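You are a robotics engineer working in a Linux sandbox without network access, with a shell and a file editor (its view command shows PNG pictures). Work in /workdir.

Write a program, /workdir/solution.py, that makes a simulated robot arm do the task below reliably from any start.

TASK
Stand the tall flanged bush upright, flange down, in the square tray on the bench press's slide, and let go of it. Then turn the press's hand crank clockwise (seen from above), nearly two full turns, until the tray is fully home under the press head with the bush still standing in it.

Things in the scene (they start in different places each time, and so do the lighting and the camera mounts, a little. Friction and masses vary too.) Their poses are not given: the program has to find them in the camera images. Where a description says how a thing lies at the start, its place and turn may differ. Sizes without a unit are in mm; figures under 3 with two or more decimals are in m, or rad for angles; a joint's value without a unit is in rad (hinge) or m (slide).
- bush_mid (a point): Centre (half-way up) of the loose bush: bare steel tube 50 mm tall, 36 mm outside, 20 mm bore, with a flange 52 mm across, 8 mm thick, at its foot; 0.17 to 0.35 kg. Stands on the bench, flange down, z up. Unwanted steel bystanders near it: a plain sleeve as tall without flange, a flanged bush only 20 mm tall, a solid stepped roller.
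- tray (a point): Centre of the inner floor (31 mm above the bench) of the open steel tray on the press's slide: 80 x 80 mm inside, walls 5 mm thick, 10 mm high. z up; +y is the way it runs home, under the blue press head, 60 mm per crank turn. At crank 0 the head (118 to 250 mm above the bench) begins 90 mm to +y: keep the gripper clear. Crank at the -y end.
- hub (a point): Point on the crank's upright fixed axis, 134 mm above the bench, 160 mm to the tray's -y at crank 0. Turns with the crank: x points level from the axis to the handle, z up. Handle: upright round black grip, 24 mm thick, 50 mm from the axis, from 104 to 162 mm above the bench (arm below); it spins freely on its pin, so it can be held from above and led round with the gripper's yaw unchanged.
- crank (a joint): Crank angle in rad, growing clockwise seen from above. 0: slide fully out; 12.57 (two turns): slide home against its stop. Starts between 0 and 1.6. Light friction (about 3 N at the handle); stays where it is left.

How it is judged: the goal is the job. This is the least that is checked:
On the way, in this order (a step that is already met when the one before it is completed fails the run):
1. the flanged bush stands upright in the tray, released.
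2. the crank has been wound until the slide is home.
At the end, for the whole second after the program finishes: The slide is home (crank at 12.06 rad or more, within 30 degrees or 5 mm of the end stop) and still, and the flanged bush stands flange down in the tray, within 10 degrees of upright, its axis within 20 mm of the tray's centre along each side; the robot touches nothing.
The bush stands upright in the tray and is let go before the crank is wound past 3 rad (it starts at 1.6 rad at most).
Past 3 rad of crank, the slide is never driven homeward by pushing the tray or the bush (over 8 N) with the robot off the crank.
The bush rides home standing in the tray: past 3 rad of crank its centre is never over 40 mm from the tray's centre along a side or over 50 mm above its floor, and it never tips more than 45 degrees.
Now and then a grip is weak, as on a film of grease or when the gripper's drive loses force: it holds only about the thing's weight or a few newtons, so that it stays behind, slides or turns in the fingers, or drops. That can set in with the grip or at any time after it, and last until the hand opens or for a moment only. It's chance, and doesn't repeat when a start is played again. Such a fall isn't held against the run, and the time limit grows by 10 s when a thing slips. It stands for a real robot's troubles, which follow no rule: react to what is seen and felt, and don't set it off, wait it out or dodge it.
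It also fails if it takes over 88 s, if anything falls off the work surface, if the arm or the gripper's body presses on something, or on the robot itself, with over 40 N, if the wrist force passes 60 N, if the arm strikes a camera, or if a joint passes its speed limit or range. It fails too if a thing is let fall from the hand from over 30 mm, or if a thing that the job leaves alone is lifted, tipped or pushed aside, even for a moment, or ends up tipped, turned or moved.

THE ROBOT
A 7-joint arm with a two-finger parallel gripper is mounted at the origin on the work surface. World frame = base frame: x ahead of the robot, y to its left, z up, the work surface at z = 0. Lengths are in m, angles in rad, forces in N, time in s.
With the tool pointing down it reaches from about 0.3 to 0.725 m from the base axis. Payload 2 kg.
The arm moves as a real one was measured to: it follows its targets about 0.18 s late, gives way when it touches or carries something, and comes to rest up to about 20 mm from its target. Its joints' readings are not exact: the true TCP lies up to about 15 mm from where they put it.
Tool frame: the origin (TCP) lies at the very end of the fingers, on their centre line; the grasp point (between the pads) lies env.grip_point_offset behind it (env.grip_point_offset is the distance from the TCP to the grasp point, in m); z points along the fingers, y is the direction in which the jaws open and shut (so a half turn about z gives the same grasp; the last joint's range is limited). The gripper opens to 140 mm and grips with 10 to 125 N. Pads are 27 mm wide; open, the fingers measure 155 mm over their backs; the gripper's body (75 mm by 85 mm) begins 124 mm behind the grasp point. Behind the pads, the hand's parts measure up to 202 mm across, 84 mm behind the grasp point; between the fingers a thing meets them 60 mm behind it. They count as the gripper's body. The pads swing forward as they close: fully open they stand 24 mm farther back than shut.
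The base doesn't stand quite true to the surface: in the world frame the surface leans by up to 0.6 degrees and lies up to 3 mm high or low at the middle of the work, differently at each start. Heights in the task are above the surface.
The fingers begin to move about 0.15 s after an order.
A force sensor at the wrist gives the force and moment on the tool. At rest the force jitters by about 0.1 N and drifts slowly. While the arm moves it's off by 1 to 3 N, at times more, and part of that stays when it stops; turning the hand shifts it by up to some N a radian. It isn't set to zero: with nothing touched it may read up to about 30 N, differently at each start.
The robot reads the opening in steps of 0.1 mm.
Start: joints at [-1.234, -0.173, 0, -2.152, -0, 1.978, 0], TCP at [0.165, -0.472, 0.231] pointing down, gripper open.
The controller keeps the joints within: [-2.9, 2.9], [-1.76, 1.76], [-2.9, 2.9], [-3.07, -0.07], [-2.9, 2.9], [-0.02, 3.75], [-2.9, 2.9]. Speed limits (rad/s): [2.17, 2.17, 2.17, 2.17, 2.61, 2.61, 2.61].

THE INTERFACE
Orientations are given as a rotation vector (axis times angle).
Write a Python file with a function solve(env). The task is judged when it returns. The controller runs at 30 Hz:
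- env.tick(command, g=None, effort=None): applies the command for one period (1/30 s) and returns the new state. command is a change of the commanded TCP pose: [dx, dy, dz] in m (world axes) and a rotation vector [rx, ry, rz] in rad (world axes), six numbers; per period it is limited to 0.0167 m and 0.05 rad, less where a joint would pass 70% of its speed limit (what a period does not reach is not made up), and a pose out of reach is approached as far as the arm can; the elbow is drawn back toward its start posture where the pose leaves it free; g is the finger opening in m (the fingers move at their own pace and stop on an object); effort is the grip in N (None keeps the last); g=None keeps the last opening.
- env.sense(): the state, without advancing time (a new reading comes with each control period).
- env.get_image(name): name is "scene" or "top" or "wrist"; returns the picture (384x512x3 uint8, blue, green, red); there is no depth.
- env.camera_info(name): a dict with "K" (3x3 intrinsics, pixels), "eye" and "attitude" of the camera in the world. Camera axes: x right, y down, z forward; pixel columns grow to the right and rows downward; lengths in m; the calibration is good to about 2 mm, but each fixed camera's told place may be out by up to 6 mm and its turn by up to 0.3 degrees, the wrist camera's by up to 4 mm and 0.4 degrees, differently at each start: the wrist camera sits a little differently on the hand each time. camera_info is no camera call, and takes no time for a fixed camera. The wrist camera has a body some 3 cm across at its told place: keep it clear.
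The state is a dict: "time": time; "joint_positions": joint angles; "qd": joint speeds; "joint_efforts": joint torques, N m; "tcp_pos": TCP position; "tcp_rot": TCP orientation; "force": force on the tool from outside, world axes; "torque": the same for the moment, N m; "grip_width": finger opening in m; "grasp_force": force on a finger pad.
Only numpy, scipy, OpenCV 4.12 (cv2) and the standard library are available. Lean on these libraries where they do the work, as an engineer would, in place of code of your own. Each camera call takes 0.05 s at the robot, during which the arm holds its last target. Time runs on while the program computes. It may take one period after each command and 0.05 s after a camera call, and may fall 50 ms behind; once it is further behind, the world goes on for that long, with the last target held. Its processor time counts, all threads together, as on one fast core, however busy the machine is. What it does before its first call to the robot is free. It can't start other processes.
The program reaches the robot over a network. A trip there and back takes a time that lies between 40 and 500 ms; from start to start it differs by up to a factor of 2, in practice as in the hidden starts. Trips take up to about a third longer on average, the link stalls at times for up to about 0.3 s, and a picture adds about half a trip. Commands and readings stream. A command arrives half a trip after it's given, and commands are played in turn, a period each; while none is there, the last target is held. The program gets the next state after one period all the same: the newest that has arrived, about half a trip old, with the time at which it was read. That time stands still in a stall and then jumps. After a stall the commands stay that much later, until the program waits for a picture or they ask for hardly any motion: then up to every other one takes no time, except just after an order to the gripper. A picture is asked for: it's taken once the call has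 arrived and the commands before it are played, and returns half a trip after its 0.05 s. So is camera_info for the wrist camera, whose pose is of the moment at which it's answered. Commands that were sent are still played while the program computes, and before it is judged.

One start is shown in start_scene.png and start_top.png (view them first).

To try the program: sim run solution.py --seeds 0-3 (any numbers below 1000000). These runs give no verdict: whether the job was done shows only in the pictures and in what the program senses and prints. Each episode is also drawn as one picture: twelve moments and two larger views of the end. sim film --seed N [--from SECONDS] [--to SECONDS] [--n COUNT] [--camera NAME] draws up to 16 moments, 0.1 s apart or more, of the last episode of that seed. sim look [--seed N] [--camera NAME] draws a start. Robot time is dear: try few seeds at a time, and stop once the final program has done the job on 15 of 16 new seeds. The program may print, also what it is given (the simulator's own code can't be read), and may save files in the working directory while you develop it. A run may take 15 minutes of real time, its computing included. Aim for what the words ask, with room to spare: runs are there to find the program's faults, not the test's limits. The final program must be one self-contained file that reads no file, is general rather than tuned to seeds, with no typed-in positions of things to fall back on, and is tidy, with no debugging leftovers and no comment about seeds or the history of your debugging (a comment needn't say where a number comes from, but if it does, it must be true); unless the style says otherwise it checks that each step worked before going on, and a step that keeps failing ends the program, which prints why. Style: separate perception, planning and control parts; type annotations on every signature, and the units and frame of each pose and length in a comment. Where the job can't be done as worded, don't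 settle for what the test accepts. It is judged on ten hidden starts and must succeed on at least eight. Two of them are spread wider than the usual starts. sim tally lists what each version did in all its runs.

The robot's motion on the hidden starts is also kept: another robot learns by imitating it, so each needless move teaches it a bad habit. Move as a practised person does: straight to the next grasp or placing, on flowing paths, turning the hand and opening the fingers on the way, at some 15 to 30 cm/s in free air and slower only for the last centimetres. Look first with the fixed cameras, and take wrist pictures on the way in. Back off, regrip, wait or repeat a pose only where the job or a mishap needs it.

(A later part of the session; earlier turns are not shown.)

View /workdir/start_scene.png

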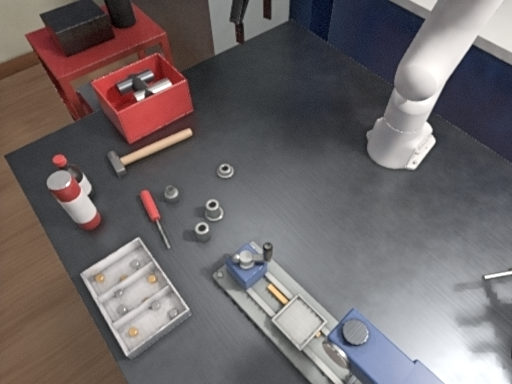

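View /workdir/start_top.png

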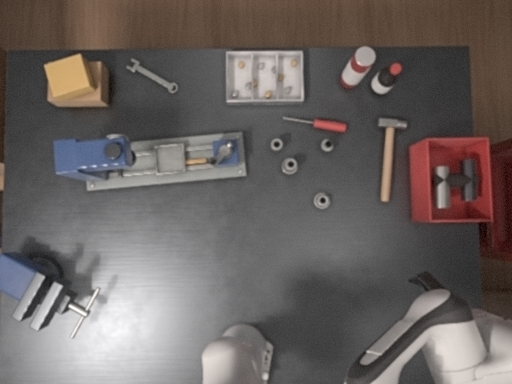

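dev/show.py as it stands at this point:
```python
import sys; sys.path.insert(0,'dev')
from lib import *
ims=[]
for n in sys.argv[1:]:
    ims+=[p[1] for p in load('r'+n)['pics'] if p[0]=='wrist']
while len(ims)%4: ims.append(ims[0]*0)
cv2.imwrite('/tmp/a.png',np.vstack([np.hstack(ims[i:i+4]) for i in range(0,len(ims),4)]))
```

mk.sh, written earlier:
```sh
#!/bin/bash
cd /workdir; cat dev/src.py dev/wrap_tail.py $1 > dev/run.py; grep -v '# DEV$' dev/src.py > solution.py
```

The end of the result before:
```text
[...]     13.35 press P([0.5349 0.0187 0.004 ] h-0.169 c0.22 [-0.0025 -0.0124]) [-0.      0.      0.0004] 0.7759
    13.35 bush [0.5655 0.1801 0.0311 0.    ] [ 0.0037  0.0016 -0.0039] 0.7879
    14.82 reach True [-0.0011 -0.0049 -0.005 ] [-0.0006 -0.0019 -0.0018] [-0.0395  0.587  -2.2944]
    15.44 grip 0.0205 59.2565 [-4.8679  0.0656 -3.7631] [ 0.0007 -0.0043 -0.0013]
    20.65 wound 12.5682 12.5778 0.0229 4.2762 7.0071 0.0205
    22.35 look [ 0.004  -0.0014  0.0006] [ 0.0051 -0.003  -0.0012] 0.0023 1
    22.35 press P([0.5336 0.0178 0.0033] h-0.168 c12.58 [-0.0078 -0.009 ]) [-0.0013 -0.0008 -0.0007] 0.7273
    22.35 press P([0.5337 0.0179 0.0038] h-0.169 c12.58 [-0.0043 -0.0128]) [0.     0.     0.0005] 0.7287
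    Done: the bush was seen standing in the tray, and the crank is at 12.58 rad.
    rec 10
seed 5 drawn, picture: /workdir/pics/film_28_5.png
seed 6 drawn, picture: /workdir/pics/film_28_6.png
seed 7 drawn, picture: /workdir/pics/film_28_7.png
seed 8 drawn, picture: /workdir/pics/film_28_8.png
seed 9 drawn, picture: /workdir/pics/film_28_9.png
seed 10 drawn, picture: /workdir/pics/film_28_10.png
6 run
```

```bash
cd /workdir; cat > dev/fault.py <<'E'

_F={'n':None,'k':0,'done':0,'c':0}
def _fault(s,c,g,effort):
    st=s.last; job=_JOB[0]
    held=st['grasp_force']>30
    if job is None: return g,effort
    if _F['k']>0:
        _F['k']-=1; return 0.046,effort
    if held and st['grip_width']>.028 and _F['done']<len(DROPS):
        d=np.linalg.norm((job.arm.pose[:3]-job.press.tray)[:2]); z=job.arm.pose[2]-job.press.origin[2]
        w=DROPS[_F['done']]
        if (w=='lift' and z>.03) or (w=='tilt' and abs(job.arm.pose[4])>.95) or (not isinstance(w,str) and d<w and z>.06):
            _F['done']+=1; _F['k']=12; log('INJECT',w,job.arm.pose)
    if held and .015<st['grip_width']<.026 and CRANKDROP:
        _F['c']+=1
        if _F['c'] in CRANKDROP: _F['k']=12; log('INJECT crank')
    return g,effort
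_JOB=[None]; _i=Job.__init__
def _init(self,env): _i(self,env); _JOB[0]=self
Job.__init__=_init
_cl=carry_legs
def carry_legs(start,press,goal):
    if _F['done']<len(DROPS) and DROPS[_F['done']]=='tilt':
        p=np.r_[TILT[:2],.11,TILT[2],0]
        q=p.copy(); q[4]=TILT[3]; q[2]=.06
        r=q.copy(); r[4]*=1.05
        return [(raised(start,.09),NEAR_SPEED),(p,FREE_SPEED),(q,NEAR_SPEED),(r,.01),(raised(r,.02),.02)]
    return _cl(start,press,goal)
E
f(){ (cat dev/fault.py; echo "$1") > /tmp/f.py; dev/mk.sh /tmp/f.py; cp dev/run.py dev/run_$2.py; sim run dev/run_$2.py --seeds $2 > /tmp/out_$2.txt; }
f "DROPS=['lift',0.25]; CRANKDROP=[70]" 11; f "DROPS=[0.04]; CRANKDROP=[]" 12;  f "DROPS=['tilt']; CRANKDROP=[]; TILT=[.38,-.15,1.3,1.15]" 13; cat /tmp/out_1[123].txt | cut -c1-190
```

```text
seed 11: ran (37.83 s, 0.95 s of it while the program computed)
  peaks (forces smoothed over 0.04 s; joint_speed as a share of its limit): {'wrist_N': 11.69, 'joint_speed': 0.35}
  printed:
    0.69 press P([ 0.4753 -0.0449  0.    ] h-0.232 c-0.00 [ 0.0004 -0.0002]) [-0.0027  0.0031  0.    ] 0.7159
    0.69 press P([ 0.481  -0.0428 -0.    ] h-0.234 c-0.00 [-0.0031  0.0007]) [ 0.0057  0.0021 -0.    ] 0.642
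    0.69 ranks [1.5085 0.2147 0.1179 0.1176]
    0.69 room [ 0.5    -0.206   0.023   0.5092  0.    ] 0.0302 0.0393
    3.72 look [-0.0038  0.0052 -0.0044] [-0.0038  0.0052 -0.0043] 0.0783 0
    3.72 bush [ 0.5154 -0.2134  0.0009 -0.    ] [ 0.0154 -0.0074  0.0009] 0.7143
    5.01 reach True [-0.0022 -0.0022 -0.0058] [-0.0053  0.0045 -0.0041] [ 0.4889 -1.7202 -1.0843]
    5.58 grip 0.0335 59.1529 [ 2.9567 -1.4382 -0.8087] [ 0.0007  0.0016 -0.0033]
    5.85 INJECT lift [ 0.5154 -0.2134  0.0339  0.5092  0.    ]
    The bush stayed behind; taking it again.
    6.38 room [ 0.5154 -0.2134  0.0239  0.5075  0.    ] 0.0302 0.0394
    7.48 look [ 0.0057 -0.0048 -0.003 ] [ 0.008  -0.0063 -0.0058] 0.0159 4
    7.48 bush [ 0.5182 -0.2158  0.0008 -0.    ] [ 0.0027 -0.0024 -0.    ] 0.7895
    9.28 reach True [-0.0023 -0.003  -0.0057] [-0.0059  0.0005 -0.0017] [ 0.2709 -0.0767  0.2813]
    9.82 grip 0.0335 59.5902 [ 0.9825 -0.2984 -1.4652] [ 0.0003  0.0006 -0.0034]
    11.22 INJECT 0.25 [ 0.6437 -0.1061  0.1073  0.8861  0.    ]
    The bush is not in the hand or the tray; looking for it.
    13.46 look [-0.0001 -0.0042 -0.0031] [ 0.0006 -0.0036 -0.0038] 0.0057 0
    13.46 shortlist [(0.76, None), (0.53, np.float64(1.3744467859455345)), (0.5, np.float64(3.730641276137879)), (0.49, np.float64(3.9269908169872414)), (0.49, np.float64(5.890486225480862))
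    13.46 bush [ 0.6768 -0.0269  0.0055  0.    ] [-0.0015 -0.0024  0.0046] 0.8061
    13.46 bush [0.5656 0.0339 0.0131 1.4004] [-0.002  -0.0003  0.0002] 0.4839
    13.46 bush [ 0.6707 -0.0335  0.001   3.669 ] [0.0003 0.0009 0.0001] 0.3291
    13.46 bush [ 0.6732 -0.0361  0.0011  3.8533] [-0.0011  0.0003  0.0003] 0.2785
    13.46 bush [0.5247 0.008  0.0128 5.8356] [-0.002  0.001 -0.   ] 0.52
    13.46 room [ 0.6768 -0.0269  0.0285  1.0603  0.    ] 0.053 0.0369
    15.88 look [-0.0022  0.0004 -0.0025] [-0.0024 -0.0006 -0.0061] 0.015 5
    15.88 bush [ 0.678  -0.0266  0.003   0.    ] [ 0.0012  0.0003 -0.0026] 0.7158
    17.07 reach True [-0.0005 -0.0005 -0.0057] [-0.0025 -0.0012 -0.0061] [-0.2443 -0.2775 -1.693 ]
    17.56 grip 0.034 45.6945 [-6.6478  0.511  18.668 ] [-0.0004  0.0005 -0.0028]
    19.99 look [-0.0012 -0.0023 -0.0022] [-0.0012 -0.0023 -0.0068] 0.0127 4
    19.99 press P([ 0.4912 -0.0478 -0.001 ] h-0.233 c1.46 [ 0.001 -0.013]) [ 0.0005  0.0044 -0.0019] 0.8675
    21.32 down [-0.0012  0.0004  0.0027] -0.0169 [-1.0479 -0.0904  5.9963]
    23.48 look [ 0.0073 -0.0031  0.0054] [ 0.0072 -0.0034 -0.0014] 0.0102 2
    23.48 press P([ 0.4882 -0.0457  0.0001] h-0.233 c1.46 [ 0.0066 -0.0113]) [-0.003   0.0021  0.0011] 0.6724
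    23.48 press P([ 0.4881 -0.046  -0.0011] h-0.232 c1.33 [-0.0008 -0.0127]) [-0.0001 -0.0003 -0.0012] 0.7759
    23.48 bush [ 0.5265  0.123   0.028  -0.    ] [-0.001   0.0009 -0.0022] 0.8182
    25.40 reach True [-0.0013 -0.0076 -0.0009] [-0.0051  0.0011 -0.0011] [-0.4659 -0.9016 -0.0311]
    25.98 grip 0.0205 60.4791 [-5.2169  0.7486  4.2013] [-0.0008  0.0017 -0.0014]
    28.28 INJECT crank
    28.74 wound 8.3365 7.4934 0.0288 3.6202 0.4753 0.0305
    30.10 look [ 0.0051 -0.001  -0.0003] [ 0.0053 -0.0009 -0.0013] 0.0025 2
    30.10 press P([ 0.4896 -0.0472  0.0017] h-0.232 c7.49 [ 0.0001 -0.0151]) [ 0.0014 -0.0012  0.0029] 0.7557
    30.10 press P([ 0.4895 -0.0474  0.0003] h-0.233 c7.39 [-0.0016 -0.0143]) [-0.0001 -0.0002 -0.0015] 0.7943
    The crank stands at 7.39 rad; taking the handle again.
    31.51 reach True [ 0.0007 -0.0063 -0.0039] [-0.0005  0.0011 -0.0013] [-0.1254  0.8571 -0.7803]
    32.07 grip 0.0203 61.6624 [-7.3278  3.1164 13.169 ] [ 0.0016  0.0009 -0.0013]
    34.58 wound 12.5677 12.6013 0.019 4.1744 9.3109 0.0203
    36.40 look [ 0.0031 -0.0007 -0.    ] [ 0.0043 -0.002  -0.0016] 0.0025 5
    36.40 press P([ 0.4882 -0.0473  0.0011] h-0.233 c12.60 [-0.0026 -0.0142]) [-0.0013  0.0001  0.0008] 0.7353
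    36.40 press P([ 0.4881 -0.0473  0.0005] h-0.233 c12.57 [-0.0073 -0.0145]) [-0.     -0.     -0.0006] 0.7111
    Done: the bush was seen standing in the tray, and the crank is at 12.57 rad.
    rec 11
seed 11 drawn, picture: /workdir/pics/film_29_11.png
1 run
seed 12: ran (23.55 s, 0.91 s of it while the program computed)
  peaks (forces smoothed over 0.04 s; joint_speed as a share of its limit): {'wrist_N': 9.38, 'joint_speed': 0.34}
  printed:
    0.64 press P([0.4435 0.1104 0.0001] h-0.164 c-0.00 [-0.0398  0.0011]) [ 0.0015 -0.0016  0.0001] 0.8239
    0.64 press P([ 0.4456  0.1095 -0.    ] h-0.164 c-0.00 [-0.001 -0.004]) [ 0.0021 -0.0009 -0.0001] 0.7759
    0.64 ranks [ 1.2304  0.1036  0.0722 -0.0686]
    0.64 room [ 0.456 -0.202  0.023  1.183  0.   ] 0.033 0.0353
    4.43 look [-0.0048  0.003  -0.0052] [-0.0048  0.003  -0.005 ] 0.0288 4
    4.43 bush [ 0.4614 -0.2148  0.0074 -0.    ] [ 0.0054 -0.0128  0.0074] 0.6211
    5.60 reach True [ 0.001  -0.0006 -0.0056] [-0.0058  0.0043 -0.005 ] [-0.0176 -0.6171 -1.8007]
    6.13 grip 0.0318 60.9838 [-0.3617 -1.1259  0.7588] [ 0.0008  0.0025 -0.0034]
    8.84 INJECT 0.04 [0.506  0.2501 0.1074 1.4068 0.    ]
    9.76 look [ 0.0018 -0.0024  0.0026] [ 0.0018 -0.0024 -0.001 ] 0.0942 2
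    The bush is not in the hand or the tray; looking for it.
    11.26 look [0.0028 0.0009 0.0005] [ 0.0064 -0.001  -0.0007] 0.0369 0
    11.26 shortlist [(0.68, None), (0.55, np.float64(2.945243112740431)), (0.55, np.float64(1.1780972450961724)), (0.53, np.float64(0.9817477042468103)), (0.53, np.float64(3.141592653589793)
    11.26 bush [ 0.4836  0.2684  0.0298 -0.    ] [ 0.0002  0.001  -0.0022] 0.8229
    11.26 bush [0.4957 0.2796 0.0326 2.968 ] [0.0004 0.0003 0.0006] 0.4684
    11.26 bush [0.5019 0.2823 0.0328 1.2273] [-0.0015  0.0009  0.0008] 0.481
    11.26 bush [0.5082 0.2947 0.0317 1.0399] [-0.0011  0.0014 -0.0003] 0.4177
    11.26 bush [0.4877 0.2673 0.0316 3.0766] [-0.0017 -0.     -0.0005] 0.4304
    13.43 look [ 0.0004 -0.0045  0.0002] [ 0.0015 -0.0046 -0.0005] 0.005 1
    13.43 press P([0.4544 0.1049 0.0081] h-0.159 c0.34 [-0.0047 -0.0198]) [0.0055 0.0073 0.0006] 0.8397
    13.43 press P([0.4544 0.1049 0.0083] h-0.157 c0.41 [-0.0057 -0.0228]) [0.0001 0.     0.0002] 0.8017
    13.43 bush [0.4825 0.2689 0.0343 0.    ] [ 0.0031  0.0019 -0.0046] 0.8586
    14.88 reach True [ 0.0012 -0.0061 -0.0034] [-0.0011  0.001  -0.0006] [-0.7531  0.0009 -0.4589]
    15.44 grip 0.0202 60.9444 [-5.3673  0.6894  7.0497] [ 0.0017 -0.0034 -0.001 ]
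    20.50 wound 12.5685 12.5702 0.0208 4.0073 7.6237 0.0202
    22.18 look [ 0.0047 -0.0019 -0.0004] [ 0.0059 -0.0045 -0.0013] 0.0021 1
    22.18 press P([0.4526 0.1034 0.0086] h-0.158 c12.57 [-0.0072 -0.0203]) [-0.0018 -0.0015  0.0003] 0.7778
    22.18 press P([0.4527 0.1035 0.0091] h-0.158 c12.58 [-0.0047 -0.0254]) [0.     0.     0.0004] 0.7727
    Done: the bush was seen standing in the tray, and the crank is at 12.58 rad.
    rec 12
seed 12 drawn, picture: /workdir/pics/film_30_12.png
1 run
seed 13: ran (50.82 s, 1.56 s of it while the program computed)
  peaks (forces smoothed over 0.04 s; joint_speed as a share of its limit): {'wrist_N': 10.46, 'joint_speed': 0.7}
  printed:
    0.56 press P([ 0.5698  0.0865 -0.    ] h-0.124 c0.00 [-0.0171  0.0004]) [-0.0042  0.0025 -0.    ] 0.7784
    0.56 press P([ 0.5621  0.0854 -0.    ] h-0.123 c-0.00 [-0.004   0.0015]) [-0.0078 -0.0011 -0.    ] 0.716
    0.56 ranks [1.8833 0.4438 0.094  0.0712]
    0.56 room [ 0.54   -0.231   0.023   1.6458  0.    ] 0.0499 0.0404
    4.53 look [-0.0039  0.0043 -0.0044] [-0.0039  0.0044 -0.0043] 0.0476 0
    4.53 bush [ 0.5388 -0.2466  0.0093 -0.    ] [-0.0012 -0.0156  0.0093] 0.6979
    5.64 reach True [ 0.0015 -0.0005 -0.005 ] [-0.0055  0.0045 -0.0041] [-0.8616  0.8244 -1.5322]
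    6.10 grip 0.0331 61.3174 [-0.5448  1.2449 -1.6432] [ 0.0004  0.0012 -0.0012]
    8.40 INJECT tilt [ 0.38   -0.15    0.0674  1.3     0.9814]
    The bush is not in the hand or the tray; looking for it.
    11.59 look [-0.0109  0.002   0.005 ] [-0.0039 -0.0003  0.0026] 0.0996 3
    11.59 shortlist [(0.37, None), (0.39, np.float64(1.5707963267948966)), (0.39, np.float64(1.3744467859455345)), (0.37, np.float64(5.6941366846315)), (0.35, np.float64(3.5342917352885173))
    11.59 bush [ 0.3892 -0.1099  0.0109 -0.    ] [-0.001  -0.0021  0.0015] 0.2449
    11.59 bush [ 0.3936 -0.1067  0.0009  1.469 ] [ 0.0054  0.001  -0.0084] 0.7722
    11.59 bush [ 0.3936 -0.1067  0.0008  1.4688] [ 0.0014  0.0031 -0.0085] 0.7975
    11.59 bush [ 0.4037 -0.1217  0.0088  5.676 ] [-0.0005 -0.     -0.0006] 0.2152
    11.59 bush [ 0.3764 -0.1197  0.0087  3.5286] [-0.0019  0.0001 -0.0007] 0.2658
    11.59 room [ 0.3933 -0.11    0.0157 -1.6728 -0.5   ] 0.0811 0.0405
    16.33 look [-0.0068 -0.0059  0.0003] [-0.007  -0.0023 -0.0002] 0.1305 6
    16.33 bush [ 0.4017 -0.1053  0.0049  1.4747] [0.0081 0.0014 0.0041] 0.8734
    18.22 reach True [-0.0005  0.0013 -0.0052] [-0.0074 -0.006  -0.0003] [-0.6483 -0.3134 -0.47  ]
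    18.77 grip 0.0319 43.363 [-1.6692  2.1986  7.9903] [-0.0032 -0.0001 -0.0036]
    18.77 room [ 0.3942 -0.0732  0.0391 -1.9     1.25  ] 0.0509 0.0405
    24.47 down [ 0.0002  0.0016 -0.0043] -0.0333 [-0.8319 -0.4006  4.5566]
    The bush is not in the hand or the tray; looking for it.
    28.57 look [-0.0121  0.0047  0.0111] [-0.0033  0.002   0.0037] 0.2016 5
    28.57 shortlist [(0.78, None), (0.5, np.float64(4.908738521234052)), (0.49, np.float64(4.319689898685965)), (0.49, np.float64(5.301437602932776)), (0.49, np.float64(5.497787143782138))]
    28.57 bush [ 0.4059 -0.0756  0.0094 -0.    ] [-0.0004 -0.      0.0001] 0.8041
    28.57 bush [ 0.4056 -0.0734  0.0092  4.9096] [-0.0007  0.0002 -0.0001] 0.3924
    28.57 bush [ 0.4062 -0.0727  0.01    4.2996] [-0.0002  0.0008  0.0006] 0.3671
    28.57 bush [ 0.4056 -0.0737  0.0099  5.3076] [-0.0007 -0.0001  0.0006] 0.3797
    28.57 bush [ 0.406  -0.074   0.009   5.5564] [-0.0003 -0.0004 -0.0003] 0.3291
    28.57 room [ 0.4059 -0.0756  0.0324 -1.8842  0.    ] 0.0731 0.0405
    30.64 look [-0.0024  0.002  -0.0057] [-0.0037  0.0031 -0.0026] 0.1246 0
    30.64 bush [ 0.4061 -0.0722  0.0076  0.    ] [ 0.0002  0.0034 -0.0018] 0.7789
    31.79 reach True [ 0.0007  0.0011 -0.0046] [-0.0026  0.0016 -0.0025] [ 0.0647  0.1161 -1.6884]
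    32.27 grip 0.0317 61.0747 [ 1.4957  0.0193 -0.8085] [-0.0006  0.0004 -0.0022]
    36.76 look [-0.0016  0.0023 -0.0085] [-0.0016  0.0023 -0.0102] 0.0218 0
    36.76 press P([0.5737 0.081  0.0098] h-0.118 c1.21 [-0.0212 -0.0076]) [0.005  0.0101 0.0005] 0.8987
    38.13 down [-0.0022 -0.0017  0.0039] -0.0191 [-0.9031 -0.1838  6.5739]
    40.23 look [0.0109 0.0011 0.0062] [ 0.0106  0.0011 -0.0037] 0.0038 4
    40.23 press P([0.5728 0.0778 0.0054] h-0.119 c1.21 [ 0.0039 -0.0027]) [-0.0009 -0.0031 -0.0044] 0.7034
    40.23 press P([0.5727 0.0781 0.0075] h-0.117 c1.33 [ 0.0026 -0.0113]) [-0.0001  0.0003  0.0021] 0.7654
    40.23 bush [0.5895 0.2531 0.0318 0.    ] [-0.0031  0.0036 -0.0074] 0.7677
    42.14 reach True [-0.0023 -0.0062 -0.003 ] [-0.0029 -0.0038 -0.0017] [-0.4134 -0.0215 -0.0436]
    42.69 grip 0.0201 60.5989 [-7.4753  0.9726 14.9541] [ 0.0001  0.0008 -0.0018]
    47.77 wound 12.5681 12.6078 0.031 4.0336 7.5545 0.0201
    49.37 look [ 0.0046 -0.0014  0.0005] [ 0.0057 -0.0032 -0.0014] 0.0044 1
    49.37 press P([0.5721 0.0775 0.003 ] h-0.121 c12.61 [-0.0216 -0.0087]) [-0.0006 -0.0006 -0.0045] 0.6604
    49.37 press P([0.5722 0.0773 0.0048] h-0.122 c12.54 [-0.0184 -0.0205]) [ 0.0001 -0.0001  0.0017] 0.6547
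    Done: the bush was seen standing in the tray, and the crank is at 12.54 rad.
    rec 13
seed 13 drawn, picture: /workdir/pics/film_31_13.png
1 run
```

```bash
cd /workdir; sim film --seed 13 --from 8 --to 31 --n 16; python3 dev/show.py 13 11
```

View /tmp/a.png

```text
picture: /workdir/pics/part_0_13.png
```

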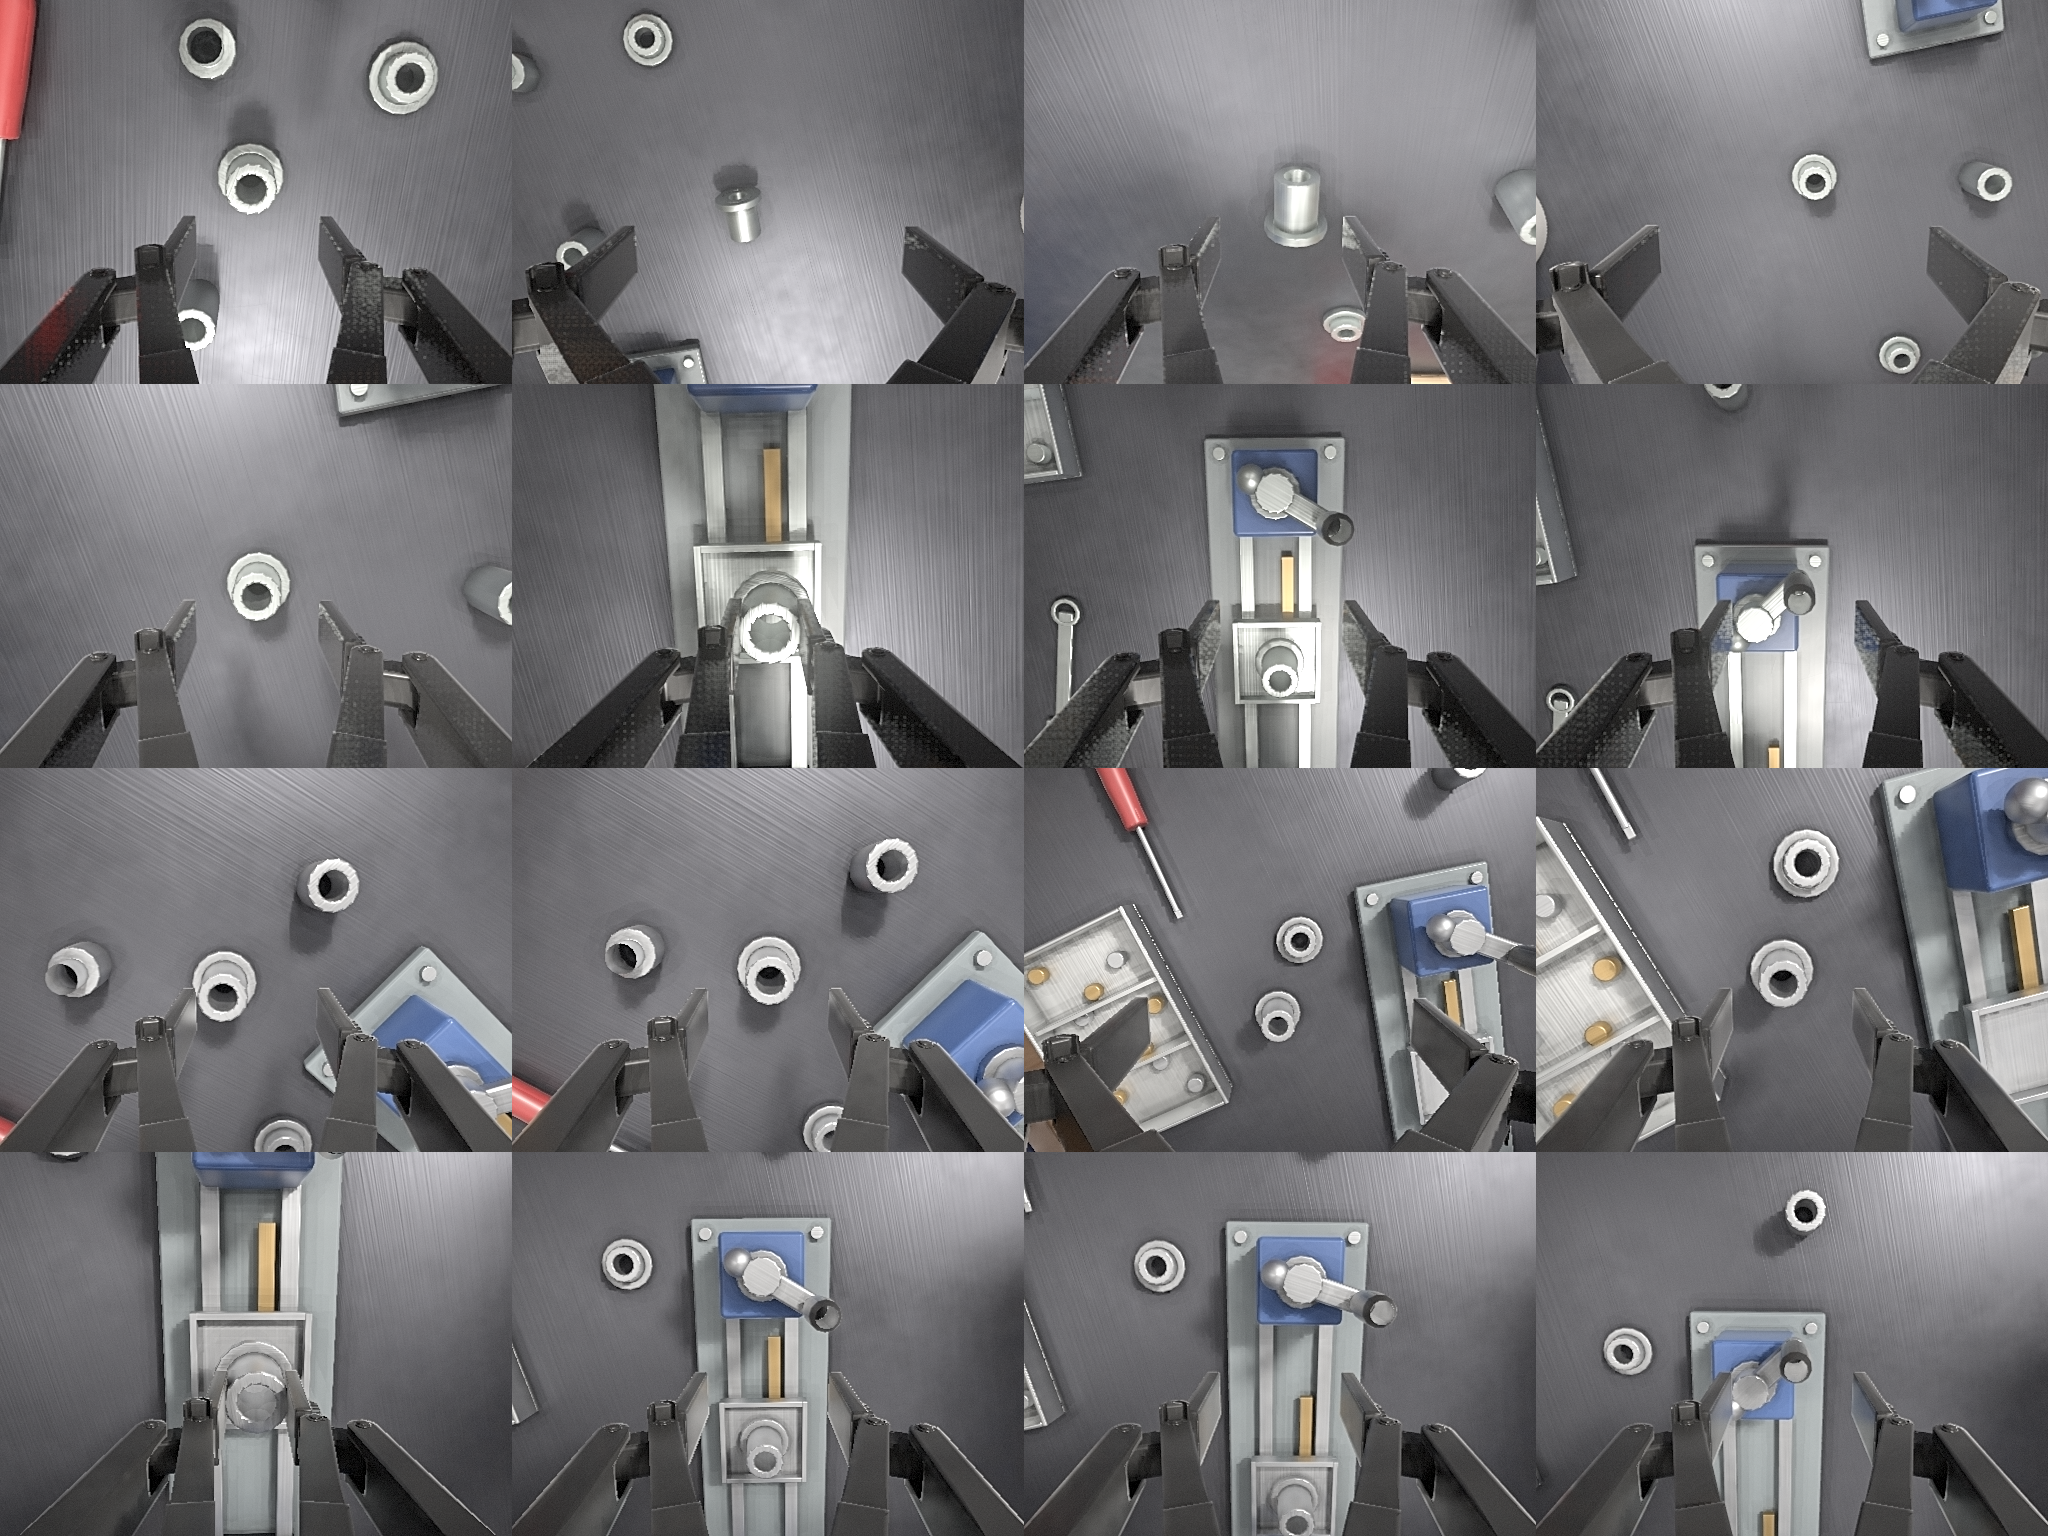

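View /workdir/pics/part_0_13.png

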